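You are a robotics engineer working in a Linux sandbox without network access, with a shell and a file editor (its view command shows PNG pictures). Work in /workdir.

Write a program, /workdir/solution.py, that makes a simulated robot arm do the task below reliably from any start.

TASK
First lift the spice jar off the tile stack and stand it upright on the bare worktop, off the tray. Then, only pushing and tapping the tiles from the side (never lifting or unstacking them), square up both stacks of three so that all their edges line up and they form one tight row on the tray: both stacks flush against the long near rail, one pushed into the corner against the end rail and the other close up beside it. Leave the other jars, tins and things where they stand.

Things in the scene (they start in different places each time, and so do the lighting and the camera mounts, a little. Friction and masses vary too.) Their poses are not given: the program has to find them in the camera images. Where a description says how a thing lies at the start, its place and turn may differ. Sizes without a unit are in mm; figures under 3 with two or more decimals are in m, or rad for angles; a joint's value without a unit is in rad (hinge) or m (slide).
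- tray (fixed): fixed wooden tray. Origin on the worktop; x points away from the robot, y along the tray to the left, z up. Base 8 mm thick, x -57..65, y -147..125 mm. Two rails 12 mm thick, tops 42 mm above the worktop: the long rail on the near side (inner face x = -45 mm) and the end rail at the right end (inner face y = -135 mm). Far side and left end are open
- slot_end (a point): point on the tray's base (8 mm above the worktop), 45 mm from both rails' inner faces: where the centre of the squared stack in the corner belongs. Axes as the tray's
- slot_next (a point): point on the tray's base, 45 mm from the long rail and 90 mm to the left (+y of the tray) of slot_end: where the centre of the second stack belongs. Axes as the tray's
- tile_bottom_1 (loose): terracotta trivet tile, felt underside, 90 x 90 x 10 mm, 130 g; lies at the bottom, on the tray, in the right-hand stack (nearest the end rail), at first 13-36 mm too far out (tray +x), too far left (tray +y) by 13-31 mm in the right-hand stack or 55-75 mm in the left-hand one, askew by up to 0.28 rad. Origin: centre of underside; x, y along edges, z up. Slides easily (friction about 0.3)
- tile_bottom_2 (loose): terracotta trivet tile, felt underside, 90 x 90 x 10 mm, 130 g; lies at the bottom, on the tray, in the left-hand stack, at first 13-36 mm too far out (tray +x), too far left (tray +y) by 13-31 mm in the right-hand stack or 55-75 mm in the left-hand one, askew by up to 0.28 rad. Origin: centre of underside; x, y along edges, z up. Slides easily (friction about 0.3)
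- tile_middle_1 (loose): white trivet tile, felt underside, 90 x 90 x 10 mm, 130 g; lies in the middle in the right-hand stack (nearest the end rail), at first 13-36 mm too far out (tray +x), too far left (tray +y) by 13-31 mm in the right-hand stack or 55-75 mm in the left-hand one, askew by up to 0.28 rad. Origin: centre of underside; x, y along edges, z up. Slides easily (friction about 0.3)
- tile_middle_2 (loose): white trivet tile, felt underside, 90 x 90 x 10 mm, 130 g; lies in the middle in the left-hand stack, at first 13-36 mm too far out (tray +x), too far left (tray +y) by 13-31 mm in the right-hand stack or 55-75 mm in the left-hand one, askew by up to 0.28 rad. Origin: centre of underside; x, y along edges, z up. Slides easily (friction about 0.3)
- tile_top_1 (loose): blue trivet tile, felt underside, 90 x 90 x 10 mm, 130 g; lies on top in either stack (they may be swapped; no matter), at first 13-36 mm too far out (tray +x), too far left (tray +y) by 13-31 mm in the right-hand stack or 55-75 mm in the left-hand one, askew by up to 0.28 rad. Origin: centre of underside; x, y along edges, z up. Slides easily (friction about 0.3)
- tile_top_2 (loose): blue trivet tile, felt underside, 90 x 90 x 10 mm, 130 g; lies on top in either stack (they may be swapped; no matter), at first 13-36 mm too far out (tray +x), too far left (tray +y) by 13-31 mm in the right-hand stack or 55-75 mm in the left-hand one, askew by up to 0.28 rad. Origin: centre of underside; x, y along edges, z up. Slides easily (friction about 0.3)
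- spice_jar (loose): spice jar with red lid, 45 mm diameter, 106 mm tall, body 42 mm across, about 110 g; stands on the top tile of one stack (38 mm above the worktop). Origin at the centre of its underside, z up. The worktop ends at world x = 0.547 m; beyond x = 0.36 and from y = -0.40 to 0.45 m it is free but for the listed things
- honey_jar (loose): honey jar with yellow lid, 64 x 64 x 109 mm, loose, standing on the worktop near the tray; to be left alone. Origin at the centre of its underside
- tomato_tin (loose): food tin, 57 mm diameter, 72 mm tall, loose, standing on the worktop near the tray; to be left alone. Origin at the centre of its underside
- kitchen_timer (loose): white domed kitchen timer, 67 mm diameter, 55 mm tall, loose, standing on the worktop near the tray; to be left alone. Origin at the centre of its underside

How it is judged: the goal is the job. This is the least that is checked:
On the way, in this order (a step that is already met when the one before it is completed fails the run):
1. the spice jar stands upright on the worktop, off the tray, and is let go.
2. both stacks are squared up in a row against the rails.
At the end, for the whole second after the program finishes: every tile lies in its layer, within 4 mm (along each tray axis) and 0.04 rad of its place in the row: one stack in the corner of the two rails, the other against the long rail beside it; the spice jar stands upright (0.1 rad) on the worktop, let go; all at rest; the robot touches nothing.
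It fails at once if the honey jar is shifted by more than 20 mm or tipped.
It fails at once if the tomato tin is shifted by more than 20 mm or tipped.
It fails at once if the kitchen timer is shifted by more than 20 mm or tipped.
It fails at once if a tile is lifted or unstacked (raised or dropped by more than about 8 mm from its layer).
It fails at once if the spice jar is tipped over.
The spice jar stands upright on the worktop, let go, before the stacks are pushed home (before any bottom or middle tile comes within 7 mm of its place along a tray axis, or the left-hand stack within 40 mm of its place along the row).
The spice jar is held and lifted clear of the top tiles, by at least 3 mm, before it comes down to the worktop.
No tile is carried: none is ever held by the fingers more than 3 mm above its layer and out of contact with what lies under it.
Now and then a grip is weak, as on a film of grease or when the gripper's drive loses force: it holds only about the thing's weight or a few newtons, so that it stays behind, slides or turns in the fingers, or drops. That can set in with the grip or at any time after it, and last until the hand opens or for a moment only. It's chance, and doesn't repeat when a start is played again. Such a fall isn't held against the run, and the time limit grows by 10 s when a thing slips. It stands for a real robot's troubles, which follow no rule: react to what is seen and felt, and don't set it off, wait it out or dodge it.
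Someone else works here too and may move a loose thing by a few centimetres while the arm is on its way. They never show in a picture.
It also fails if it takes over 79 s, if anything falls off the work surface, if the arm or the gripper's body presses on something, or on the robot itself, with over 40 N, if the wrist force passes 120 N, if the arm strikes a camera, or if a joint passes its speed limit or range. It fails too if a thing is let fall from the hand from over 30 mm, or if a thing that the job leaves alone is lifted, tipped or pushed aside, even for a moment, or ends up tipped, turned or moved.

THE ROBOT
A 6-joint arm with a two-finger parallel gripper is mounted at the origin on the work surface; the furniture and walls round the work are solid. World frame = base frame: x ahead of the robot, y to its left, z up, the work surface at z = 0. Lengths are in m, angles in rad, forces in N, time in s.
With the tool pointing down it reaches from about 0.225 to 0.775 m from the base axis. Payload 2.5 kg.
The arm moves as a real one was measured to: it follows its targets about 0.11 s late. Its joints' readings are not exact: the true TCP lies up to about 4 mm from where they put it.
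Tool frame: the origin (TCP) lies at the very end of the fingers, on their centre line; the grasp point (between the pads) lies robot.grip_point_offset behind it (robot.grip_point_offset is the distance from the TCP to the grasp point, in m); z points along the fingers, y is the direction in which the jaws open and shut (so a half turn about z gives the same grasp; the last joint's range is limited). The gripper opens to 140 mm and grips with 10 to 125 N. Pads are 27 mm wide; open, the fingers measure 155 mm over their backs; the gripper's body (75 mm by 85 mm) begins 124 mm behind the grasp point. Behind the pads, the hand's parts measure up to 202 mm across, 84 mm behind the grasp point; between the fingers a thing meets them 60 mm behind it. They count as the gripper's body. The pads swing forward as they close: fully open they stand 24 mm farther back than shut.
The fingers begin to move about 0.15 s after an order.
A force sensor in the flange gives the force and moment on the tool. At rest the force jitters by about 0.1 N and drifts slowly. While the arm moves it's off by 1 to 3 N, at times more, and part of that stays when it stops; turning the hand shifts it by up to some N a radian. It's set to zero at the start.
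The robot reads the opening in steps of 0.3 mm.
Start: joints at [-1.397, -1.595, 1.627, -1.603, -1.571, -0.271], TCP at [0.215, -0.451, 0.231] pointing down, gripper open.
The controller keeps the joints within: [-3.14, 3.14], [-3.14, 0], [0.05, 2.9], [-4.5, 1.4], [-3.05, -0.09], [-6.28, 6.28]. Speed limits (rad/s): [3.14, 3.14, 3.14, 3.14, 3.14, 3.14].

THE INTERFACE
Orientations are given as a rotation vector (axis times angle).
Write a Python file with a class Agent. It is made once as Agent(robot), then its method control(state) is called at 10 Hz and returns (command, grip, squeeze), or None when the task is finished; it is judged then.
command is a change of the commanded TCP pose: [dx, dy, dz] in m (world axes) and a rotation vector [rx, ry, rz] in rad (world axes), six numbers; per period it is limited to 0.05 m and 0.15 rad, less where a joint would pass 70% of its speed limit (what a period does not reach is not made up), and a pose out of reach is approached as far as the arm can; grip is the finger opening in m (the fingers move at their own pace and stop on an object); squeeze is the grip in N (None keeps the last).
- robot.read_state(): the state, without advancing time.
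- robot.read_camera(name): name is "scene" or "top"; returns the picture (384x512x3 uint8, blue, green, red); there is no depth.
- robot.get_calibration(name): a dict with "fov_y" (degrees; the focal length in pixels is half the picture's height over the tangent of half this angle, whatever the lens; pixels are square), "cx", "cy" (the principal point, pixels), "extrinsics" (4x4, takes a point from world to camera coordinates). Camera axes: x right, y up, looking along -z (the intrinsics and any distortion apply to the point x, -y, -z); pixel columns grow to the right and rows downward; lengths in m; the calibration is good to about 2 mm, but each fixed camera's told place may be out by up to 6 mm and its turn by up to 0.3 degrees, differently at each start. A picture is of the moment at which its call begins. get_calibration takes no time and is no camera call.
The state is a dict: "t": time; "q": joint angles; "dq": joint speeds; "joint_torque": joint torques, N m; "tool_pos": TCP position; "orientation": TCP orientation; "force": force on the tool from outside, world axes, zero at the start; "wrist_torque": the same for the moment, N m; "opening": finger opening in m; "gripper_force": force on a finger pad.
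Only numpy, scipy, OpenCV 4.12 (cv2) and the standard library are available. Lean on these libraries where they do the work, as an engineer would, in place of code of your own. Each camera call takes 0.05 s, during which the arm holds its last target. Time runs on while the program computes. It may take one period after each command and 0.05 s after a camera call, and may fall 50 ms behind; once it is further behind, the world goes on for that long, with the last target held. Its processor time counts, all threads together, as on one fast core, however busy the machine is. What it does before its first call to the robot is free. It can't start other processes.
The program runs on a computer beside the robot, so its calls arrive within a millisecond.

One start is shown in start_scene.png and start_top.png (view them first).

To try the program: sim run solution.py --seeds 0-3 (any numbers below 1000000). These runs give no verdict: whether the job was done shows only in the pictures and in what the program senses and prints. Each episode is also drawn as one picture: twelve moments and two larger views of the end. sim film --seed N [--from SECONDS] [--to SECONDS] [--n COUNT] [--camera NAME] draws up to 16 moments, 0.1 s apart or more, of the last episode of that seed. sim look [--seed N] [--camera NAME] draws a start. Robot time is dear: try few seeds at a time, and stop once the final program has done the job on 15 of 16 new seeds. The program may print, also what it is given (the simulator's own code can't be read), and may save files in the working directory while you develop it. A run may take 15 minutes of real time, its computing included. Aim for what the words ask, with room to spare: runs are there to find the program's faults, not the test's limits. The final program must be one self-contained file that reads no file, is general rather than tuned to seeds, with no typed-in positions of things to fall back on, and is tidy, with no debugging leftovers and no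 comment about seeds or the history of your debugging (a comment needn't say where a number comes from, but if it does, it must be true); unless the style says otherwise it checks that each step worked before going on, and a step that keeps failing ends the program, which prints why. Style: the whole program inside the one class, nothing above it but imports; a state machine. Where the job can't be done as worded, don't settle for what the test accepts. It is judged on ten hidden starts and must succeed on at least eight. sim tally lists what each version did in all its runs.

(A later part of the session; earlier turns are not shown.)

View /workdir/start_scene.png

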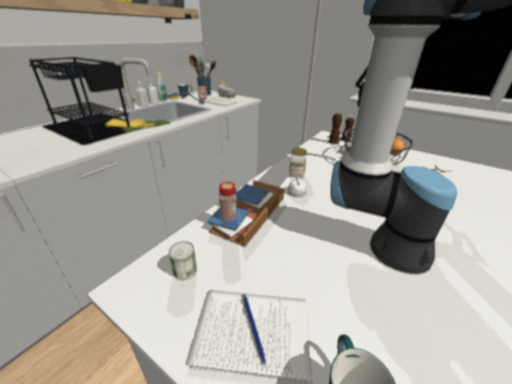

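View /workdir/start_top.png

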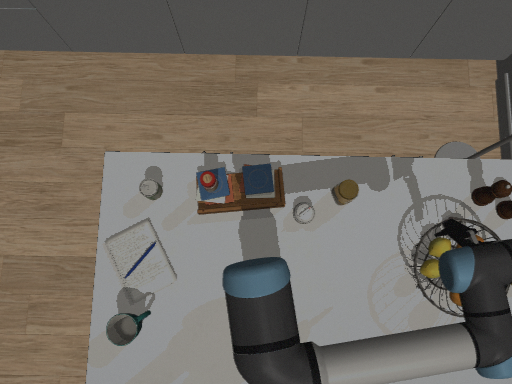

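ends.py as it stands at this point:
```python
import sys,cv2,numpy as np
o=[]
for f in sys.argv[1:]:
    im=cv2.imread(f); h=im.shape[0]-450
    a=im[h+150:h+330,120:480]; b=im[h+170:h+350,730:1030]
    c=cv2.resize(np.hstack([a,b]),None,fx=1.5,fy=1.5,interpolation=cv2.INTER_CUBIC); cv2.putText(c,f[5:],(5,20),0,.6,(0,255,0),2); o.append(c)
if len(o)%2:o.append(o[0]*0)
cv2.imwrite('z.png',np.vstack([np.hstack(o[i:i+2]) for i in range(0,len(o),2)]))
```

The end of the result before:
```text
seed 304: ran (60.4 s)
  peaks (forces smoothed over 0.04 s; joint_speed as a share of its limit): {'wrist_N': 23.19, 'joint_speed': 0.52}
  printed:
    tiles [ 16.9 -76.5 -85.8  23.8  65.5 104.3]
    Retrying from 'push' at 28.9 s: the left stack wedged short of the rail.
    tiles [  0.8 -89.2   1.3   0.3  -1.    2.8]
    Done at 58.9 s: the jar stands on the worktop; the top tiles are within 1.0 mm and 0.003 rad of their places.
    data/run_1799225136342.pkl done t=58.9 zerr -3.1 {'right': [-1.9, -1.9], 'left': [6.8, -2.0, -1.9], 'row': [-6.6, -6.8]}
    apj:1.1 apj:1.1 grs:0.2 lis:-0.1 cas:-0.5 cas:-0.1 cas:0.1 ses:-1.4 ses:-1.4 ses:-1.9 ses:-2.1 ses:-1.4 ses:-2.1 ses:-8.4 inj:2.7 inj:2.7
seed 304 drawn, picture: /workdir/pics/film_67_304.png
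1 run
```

```bash
cd /workdir; md5sum solution.py; for r in 400-403 404-407; do sim run solution.py --seeds $r | grep -v -E "drawn|printed"; done; python3 ends.py pics/film_*_40[0-7].png
```

View /workdir/z.png

```text
a06bfb2a1b74b8ef01b6d4fc74a989fd  solution.py
seed 400: ran (53.9 s)
  peaks (forces smoothed over 0.04 s; joint_speed as a share of its limit): {'wrist_N': 17.98, 'joint_speed': 0.52}
    Done at 52.5 s: the jar stands on the worktop; the top tiles are within 0.7 mm and 0.002 rad of their places.
seed 401: ran (53.0 s)
  peaks (forces smoothed over 0.04 s; joint_speed as a share of its limit): {'wrist_N': 21.05, 'joint_speed': 0.48}
    Done at 51.6 s: the jar stands on the worktop; the top tiles are within 1.0 mm and 0.009 rad of their places.
seed 402: ran (55.75 s)
  peaks (forces smoothed over 0.04 s; joint_speed as a share of its limit): {'wrist_N': 16.24, 'joint_speed': 0.51}
    Done at 54.4 s: the jar stands on the worktop; the top tiles are within 1.1 mm and 0.012 rad of their places.
seed 403: ran (53.75 s)
  peaks (forces smoothed over 0.04 s; joint_speed as a share of its limit): {'wrist_N': 21.54, 'joint_speed': 0.5}
    Done at 52.4 s: the jar stands on the worktop; the top tiles are within 1.8 mm and 0.007 rad of their places.
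4 run
seed 404: ran (56.7 s)
  peaks (forces smoothed over 0.04 s; joint_speed as a share of its limit): {'wrist_N': 19.66, 'joint_speed': 0.51}
    Done at 55.3 s: the jar stands on the worktop; the top tiles are within 1.0 mm and 0.005 rad of their places.
seed 405: ran (51.55 s)
  peaks (forces smoothed over 0.04 s; joint_speed as a share of its limit): {'wrist_N': 21.81, 'joint_speed': 0.51}
    Done at 50.1 s: the jar stands on the worktop; the top tiles are within 0.9 mm and 0.006 rad of their places.
seed 406: ran (53.05 s)
  peaks (forces smoothed over 0.04 s; joint_speed as a share of its limit): {'wrist_N': 21.51, 'joint_speed': 0.48}
    Done at 51.6 s: the jar stands on the worktop; the top tiles are within 1.0 mm and 0.004 rad of their places.
seed 407: ran (52.85 s)
  peaks (forces smoothed over 0.04 s; joint_speed as a share of its limit): {'wrist_N': 23.75, 'joint_speed': 0.5}
    Done at 51.5 s: the jar stands on the worktop; the top tiles are within 0.8 mm and 0.002 rad of their places.
4 run
```

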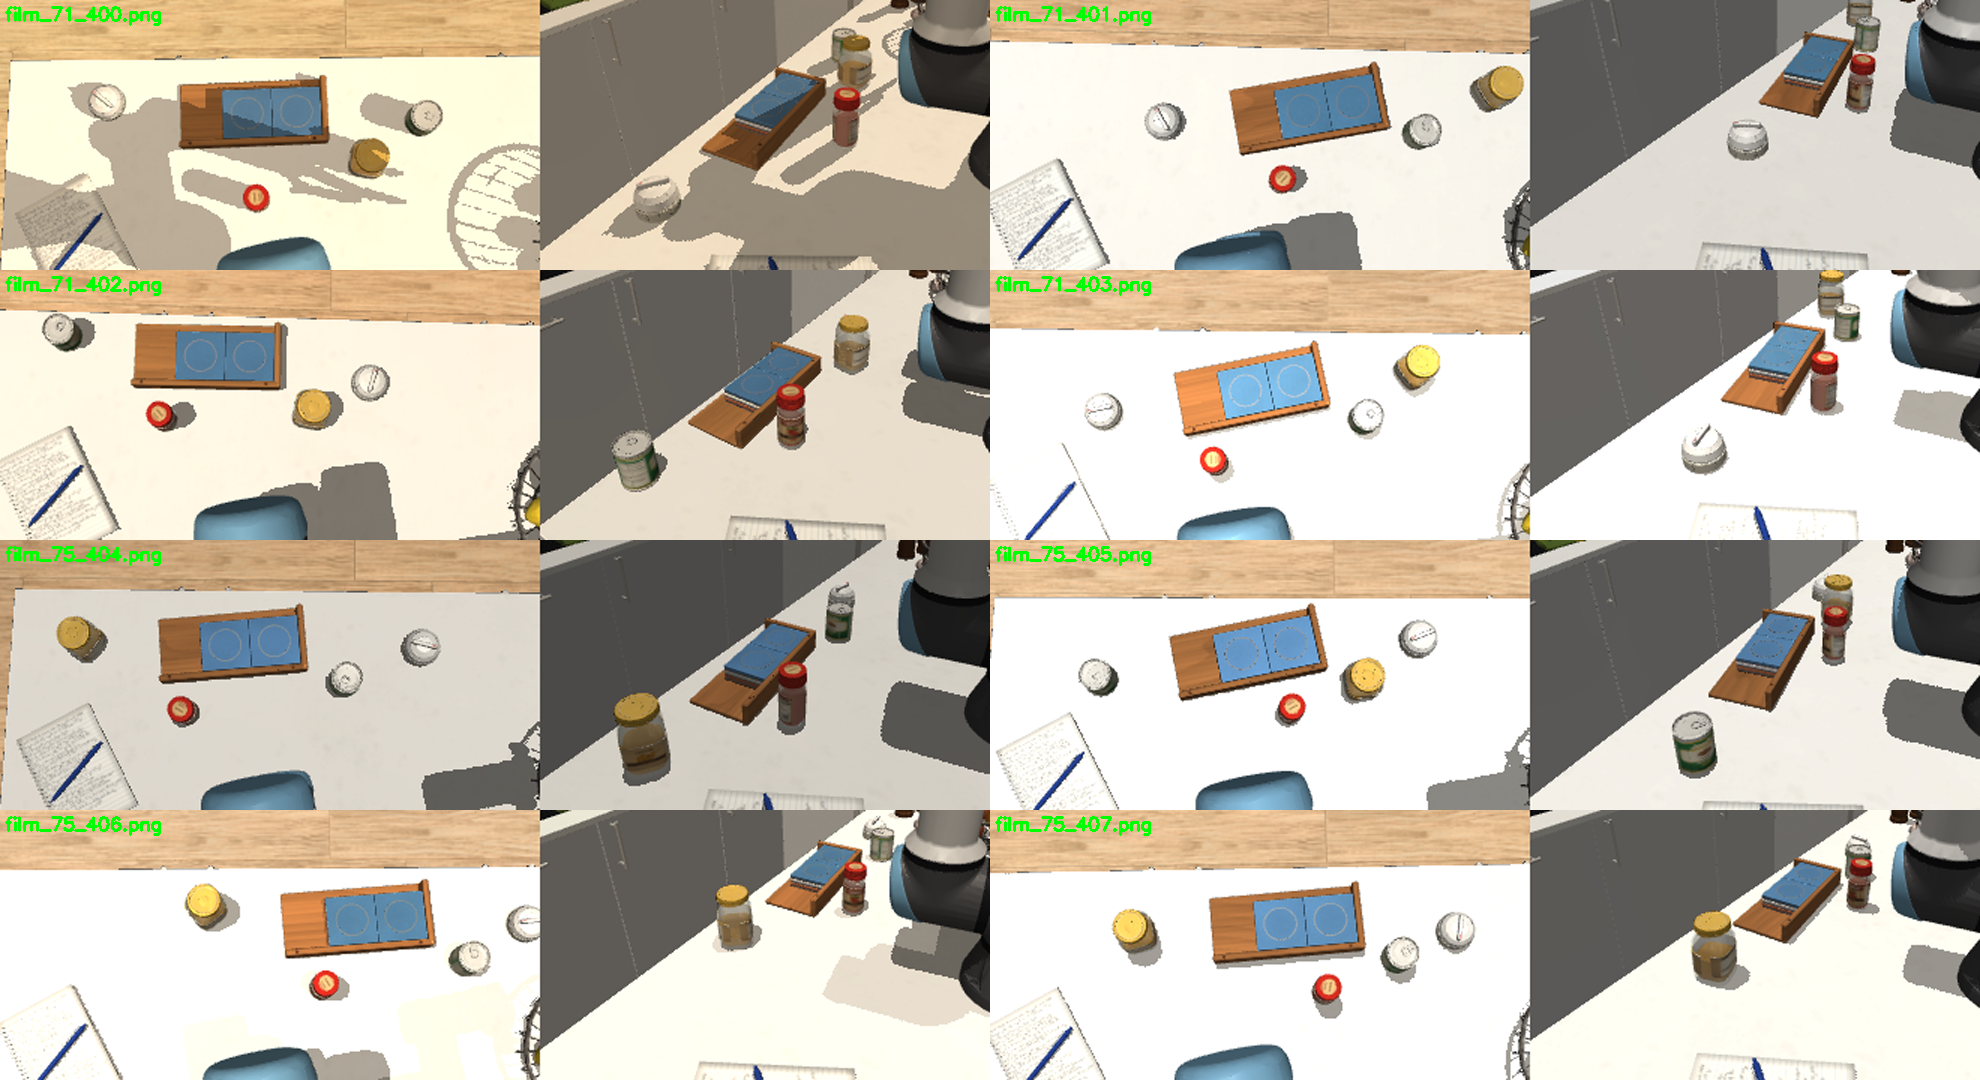

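```bash
cd /workdir; for r in 408-411 412-415; do sim run solution.py --seeds $r | grep -v -E "drawn|printed"; done; python3 ends.py pics/film_*_40[89].png pics/film_*_41[0-5].png; python3 - <<'E'
import cv2,glob,numpy as np
o=[]
for f in sorted(glob.glob('pics/film_*_4[01]?.png'),key=lambda f:f[-7:]):
    im=cv2.imread(f); a=im[20:225,0:300]; b=im[470:675,900:1200]
    d=cv2.absdiff(a,b).max(2); v=(a*.6).astype('u1'); v[d>20]=(255,0,255)
    o.append(cv2.resize(v[45:165,50:230],None,fx=2.7,fy=2.7,interpolation=0))
cv2.imwrite('z2.png',np.vstack([np.hstack(o[i:i+4]) for i in range(0,16,4)]))
E
sim tally; md5sum solution.py
```

View /workdir/z.png

View /workdir/z2.png

```text
seed 408: ran (51.75 s)
  peaks (forces smoothed over 0.04 s; joint_speed as a share of its limit): {'wrist_N': 19.13, 'joint_speed': 0.5}
    Done at 50.4 s: the jar stands on the worktop; the top tiles are within 0.7 mm and 0.007 rad of their places.
seed 409: ran (52.35 s)
  peaks (forces smoothed over 0.04 s; joint_speed as a share of its limit): {'wrist_N': 23.72, 'joint_speed': 0.49}
    Done at 51.0 s: the jar stands on the worktop; the top tiles are within 0.7 mm and 0.001 rad of their places.
seed 410: ran (56.6 s)
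  peaks (forces smoothed over 0.04 s; joint_speed as a share of its limit): {'wrist_N': 21.12, 'joint_speed': 0.51}
    Done at 55.2 s: the jar stands on the worktop; the top tiles are within 1.0 mm and 0.003 rad of their places.
seed 411: ran (58.7 s)
  peaks (forces smoothed over 0.04 s; joint_speed as a share of its limit): {'wrist_N': 18.9, 'joint_speed': 0.5}
    Retrying from 'push' at 21.4 s: the right stack wedged short of the rail.
    Done at 57.3 s: the jar stands on the worktop; the top tiles are within 0.9 mm and 0.002 rad of their places.
4 run
seed 412: ran (58.85 s)
  peaks (forces smoothed over 0.04 s; joint_speed as a share of its limit): {'wrist_N': 23.54, 'joint_speed': 0.52}
    Retrying from 'push' at 27.9 s: the left stack wedged short of the rail.
    Done at 57.5 s: the jar stands on the worktop; the top tiles are within 2.0 mm and 0.001 rad of their places.
seed 413: ran (54.5 s)
  peaks (forces smoothed over 0.04 s; joint_speed as a share of its limit): {'wrist_N': 24.56, 'joint_speed': 0.51}
    Done at 53.1 s: the jar stands on the worktop; the top tiles are within 0.8 mm and 0.011 rad of their places.
seed 414: ran (52.35 s)
  peaks (forces smoothed over 0.04 s; joint_speed as a share of its limit): {'wrist_N': 20.68, 'joint_speed': 0.49}
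    Done at 51.0 s: the jar stands on the worktop; the top tiles are within 1.3 mm and 0.004 rad of their places.
seed 415: ran (54.25 s)
  peaks (forces smoothed over 0.04 s; joint_speed as a share of its limit): {'wrist_N': 17.92, 'joint_speed': 0.51}
    Done at 52.9 s: the jar stands on the worktop; the top tiles are within 1.1 mm and 0.010 rad of their places.
4 run
versions 1-9: 34 runs
version 10, inj.py: 1 runs, on seeds 9; peak wrist force 11 N, highest fall 4 mm, largest shift of a thing to be left alone 0 mm
version 11, inj.py: 1 runs, on seeds 10; peak wrist force 3 N, highest fall 29 mm, largest shift of a thing to be left alone 0 mm
version 12, inj.py: 1 runs, on seeds 11; peak wrist force 6 N, highest fall 17 mm, largest shift of a thing to be left alone 0 mm
version 13, solution.py: 8 runs, on seeds 100-107; peak wrist force 23 N, highest fall 0 mm, largest shift of a thing to be left alone 0 mm
version 14, dev.py: 2 runs, on seeds 100,102; peak wrist force 18 N, highest fall 0 mm, largest shift of a thing to be left alone 0 mm
version 15, inj.py: 1 runs, on seeds 12; peak wrist force 2 N, highest fall 0 mm, largest shift of a thing to be left alone 0 mm
version 16, solution.py: 8 runs, on seeds 200-207; peak wrist force 30 N, highest fall 0 mm, largest shift of a thing to be left alone 0 mm
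version 17, inj2.py: 1 runs, on seeds 12; peak wrist force 2 N, highest fall 0 mm, largest shift of a thing to be left alone 0 mm
version 18, solution.py: 8 runs, on seeds 300-307; peak wrist force 26 N, highest fall 0 mm, largest shift of a thing to be left alone 0 mm
version 19, dev.py: 1 runs, on seeds 304; peak wrist force 23 N, highest fall 0 mm, largest shift of a thing to be left alone 0 mm
version 20, dev.py: 1 runs, on seeds 304; peak wrist force 23 N, highest fall 0 mm, largest shift of a thing to be left alone 0 mm
version 21, solution.py as it stands: 16 runs, on seeds 400-415; peak wrist force 25 N, highest fall 0 mm, largest shift of a thing to be left alone 0 mm
a06bfb2a1b74b8ef01b6d4fc74a989fd  solution.py
```

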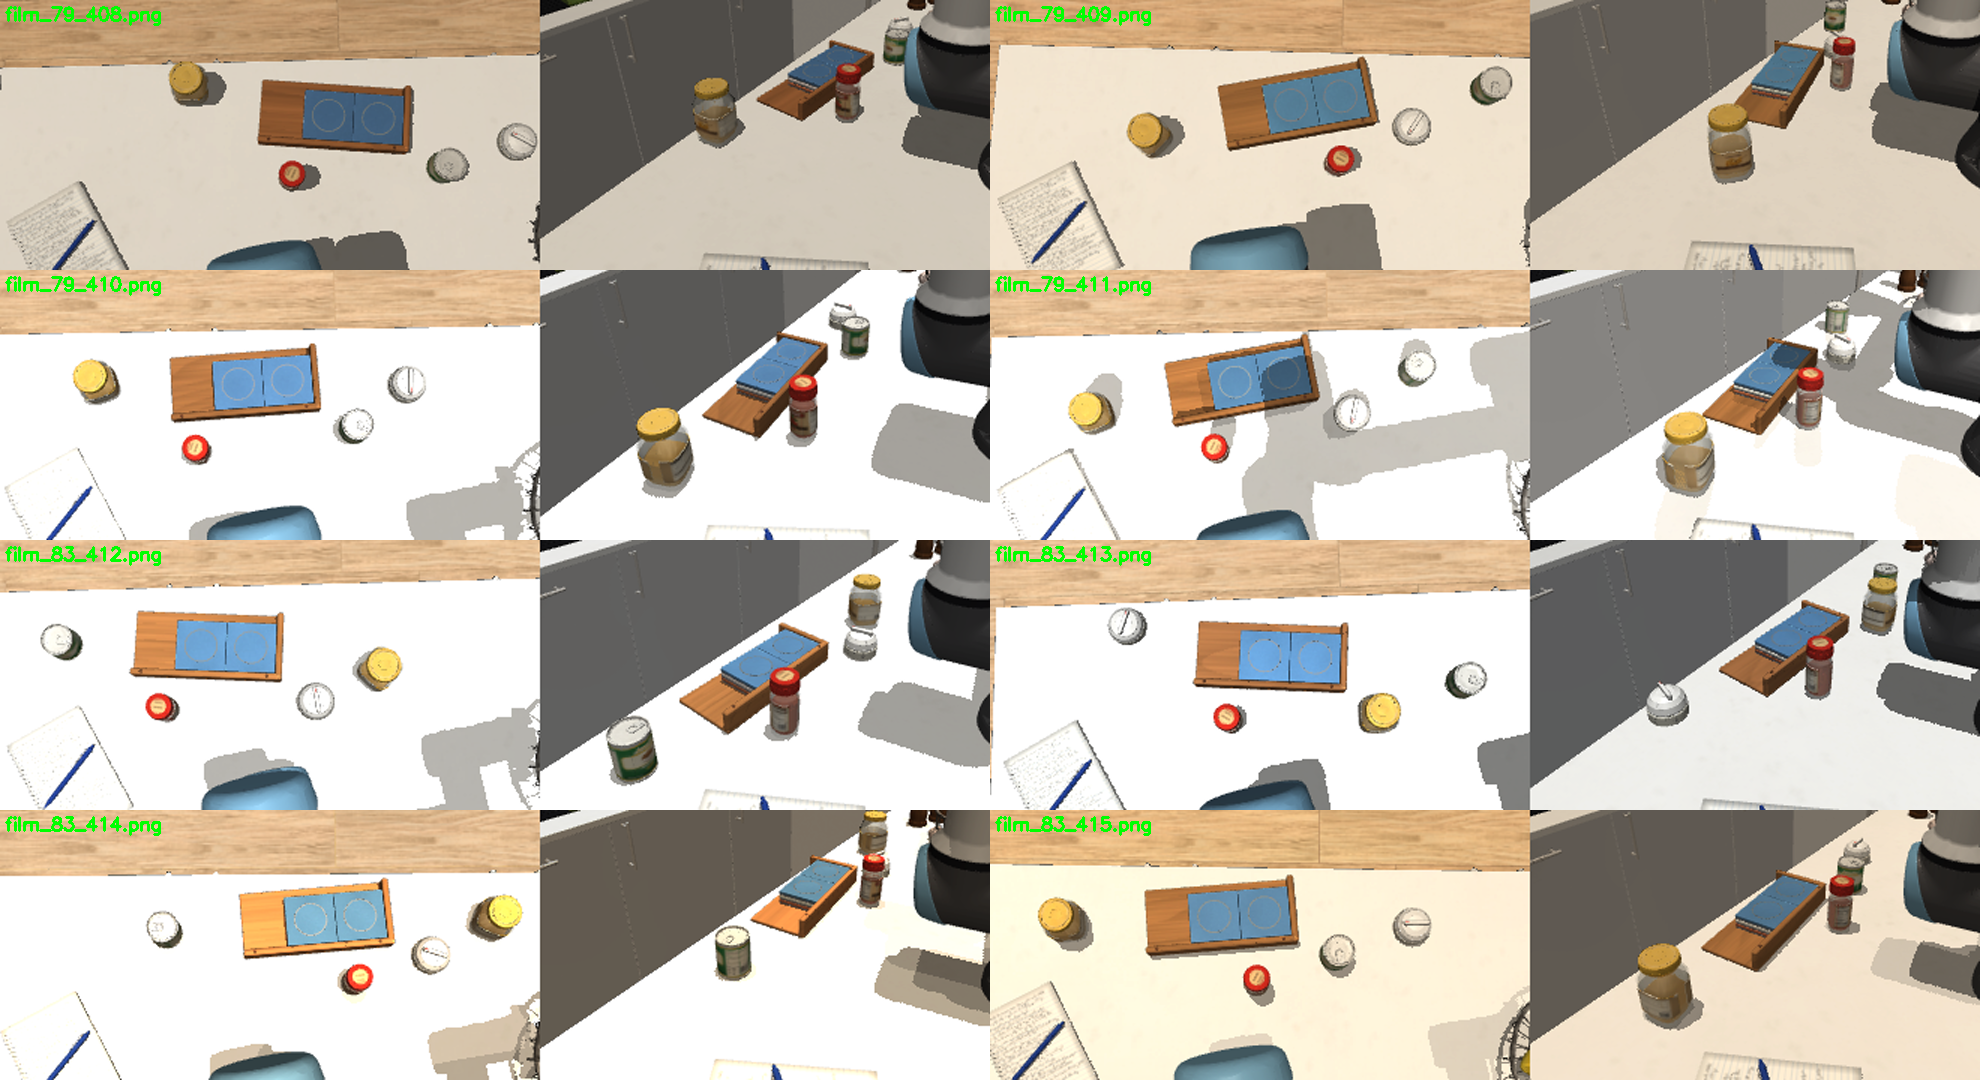

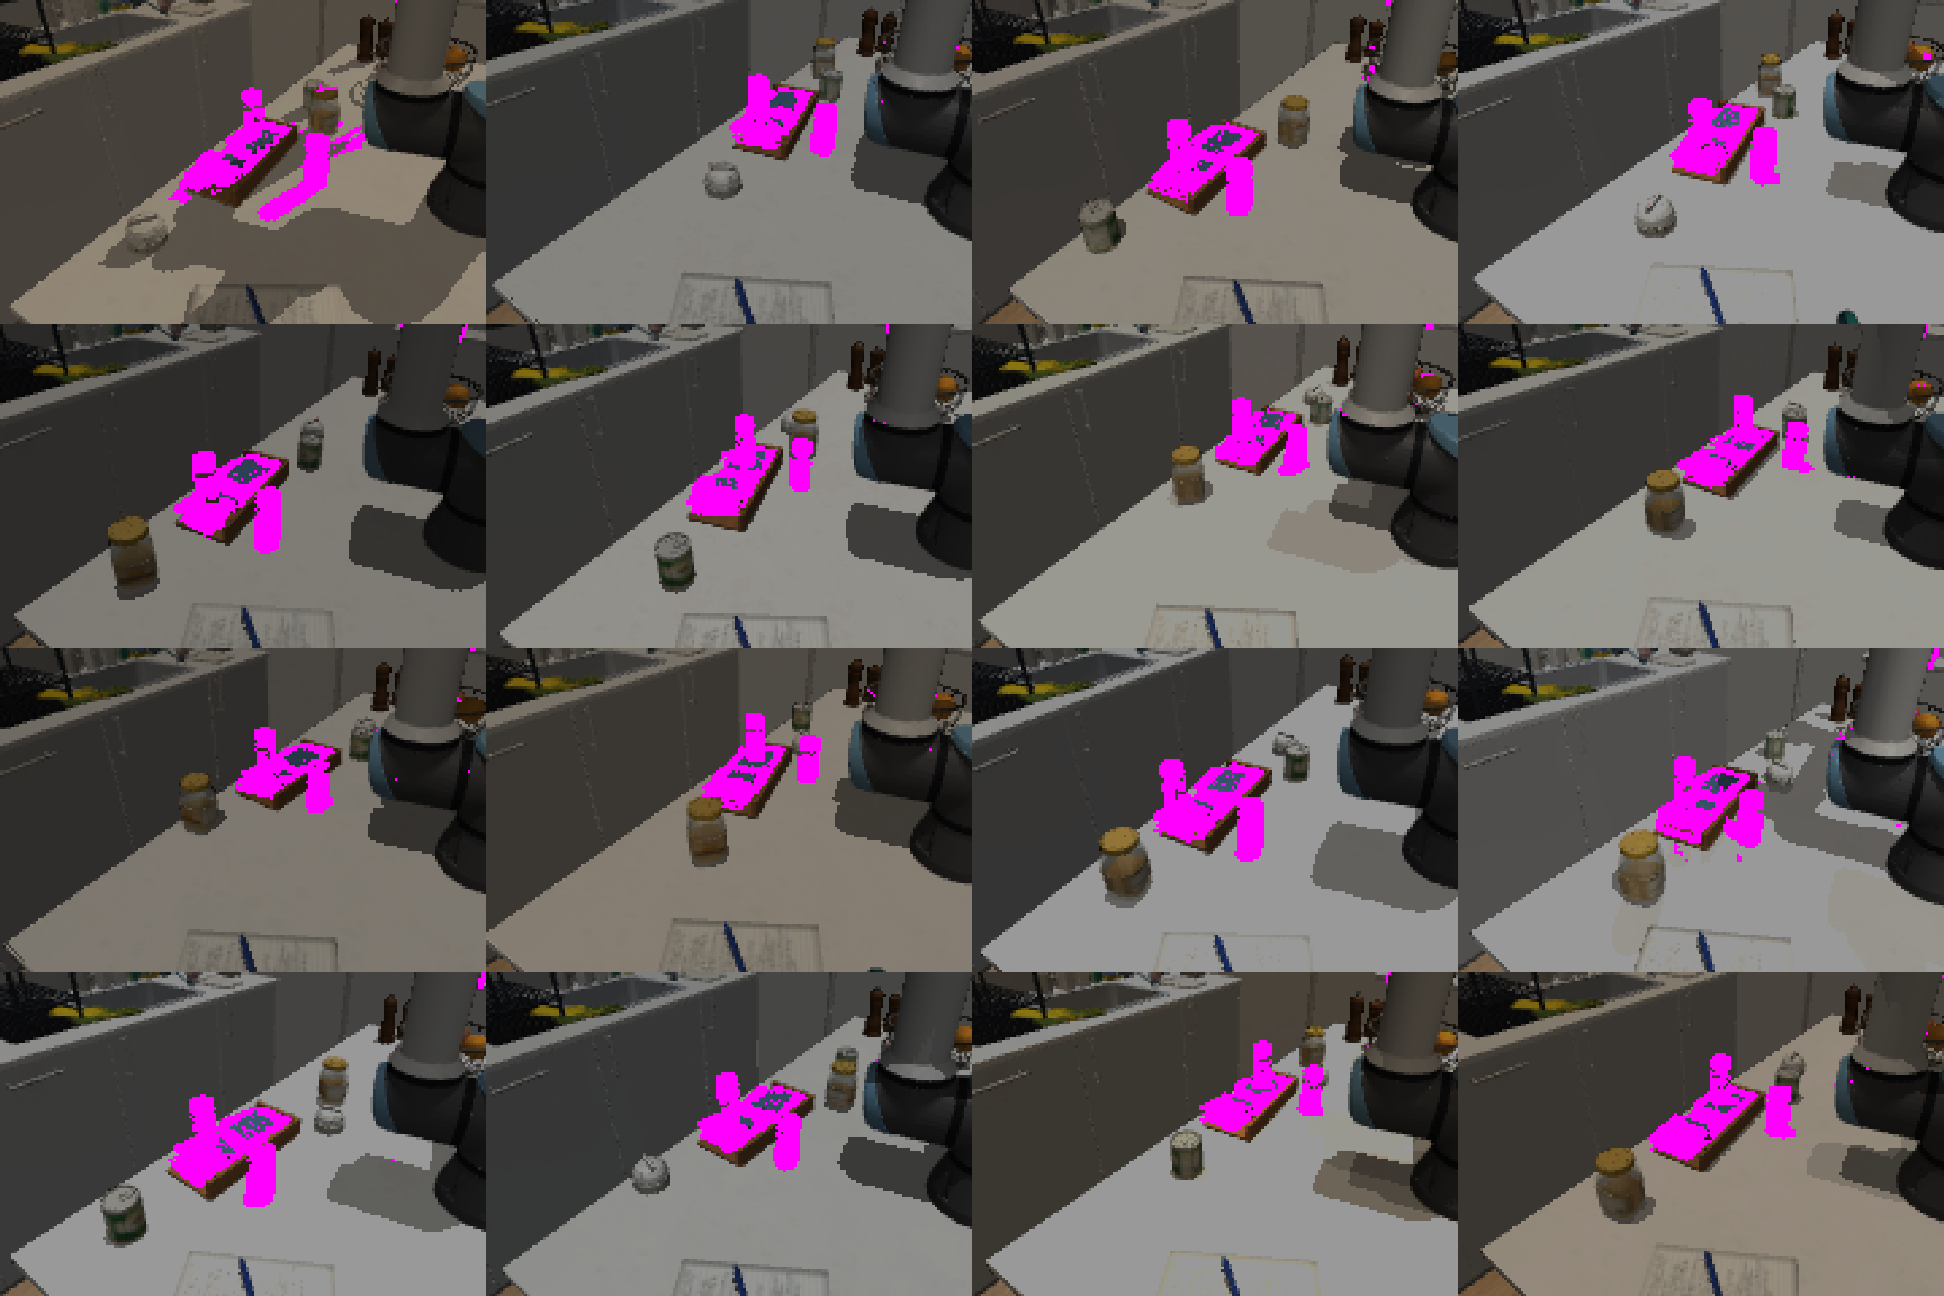

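```bash
cd /workdir; mkdir -p scratch; for f in *.py *.txt z*.png data; do [ $f != solution.py ] && mv $f scratch/; done; rm -rf __pycache__; grep -nE "seed|open\(|pickle|CAP|DBG|print\(" solution.py; grep -nE "^[^ ]" solution.py; for n in $(grep -oE "\b[A-Z][A-Z_]{3,}\b" solution.py | sort -u); do [ $(grep -c "\b$n\b" solution.py) -lt 2 ] && echo once $n; done; wc -l solution.py; md5sum solution.py; ls
```

```text
80:        print(f"Stopped in '{self.state}' at {self.now['t']:.1f} s: {why}.")
88:        print(f"Retrying from '{state}' at {self.now['t']:.1f} s: {why}.")
203:            print(f"Done at {self.now['t']:.1f} s: the jar stands on the worktop; the top tiles are within "
1:import cv2
2:import numpy as np
3:from scipy import ndimage, optimize, stats
4:from scipy.spatial.transform import Rotation
7:class Agent:
once BORDER_REPLICATE
once CHAIN_APPROX_NONE
once INTER_LINEAR
once MORPH_GRADIENT
once RETR_EXTERNAL
once TM_CCORR
603 solution.py
a06bfb2a1b74b8ef01b6d4fc74a989fd  solution.py
pics
scratch
solution.py
start_scene.png
start_top.png
```

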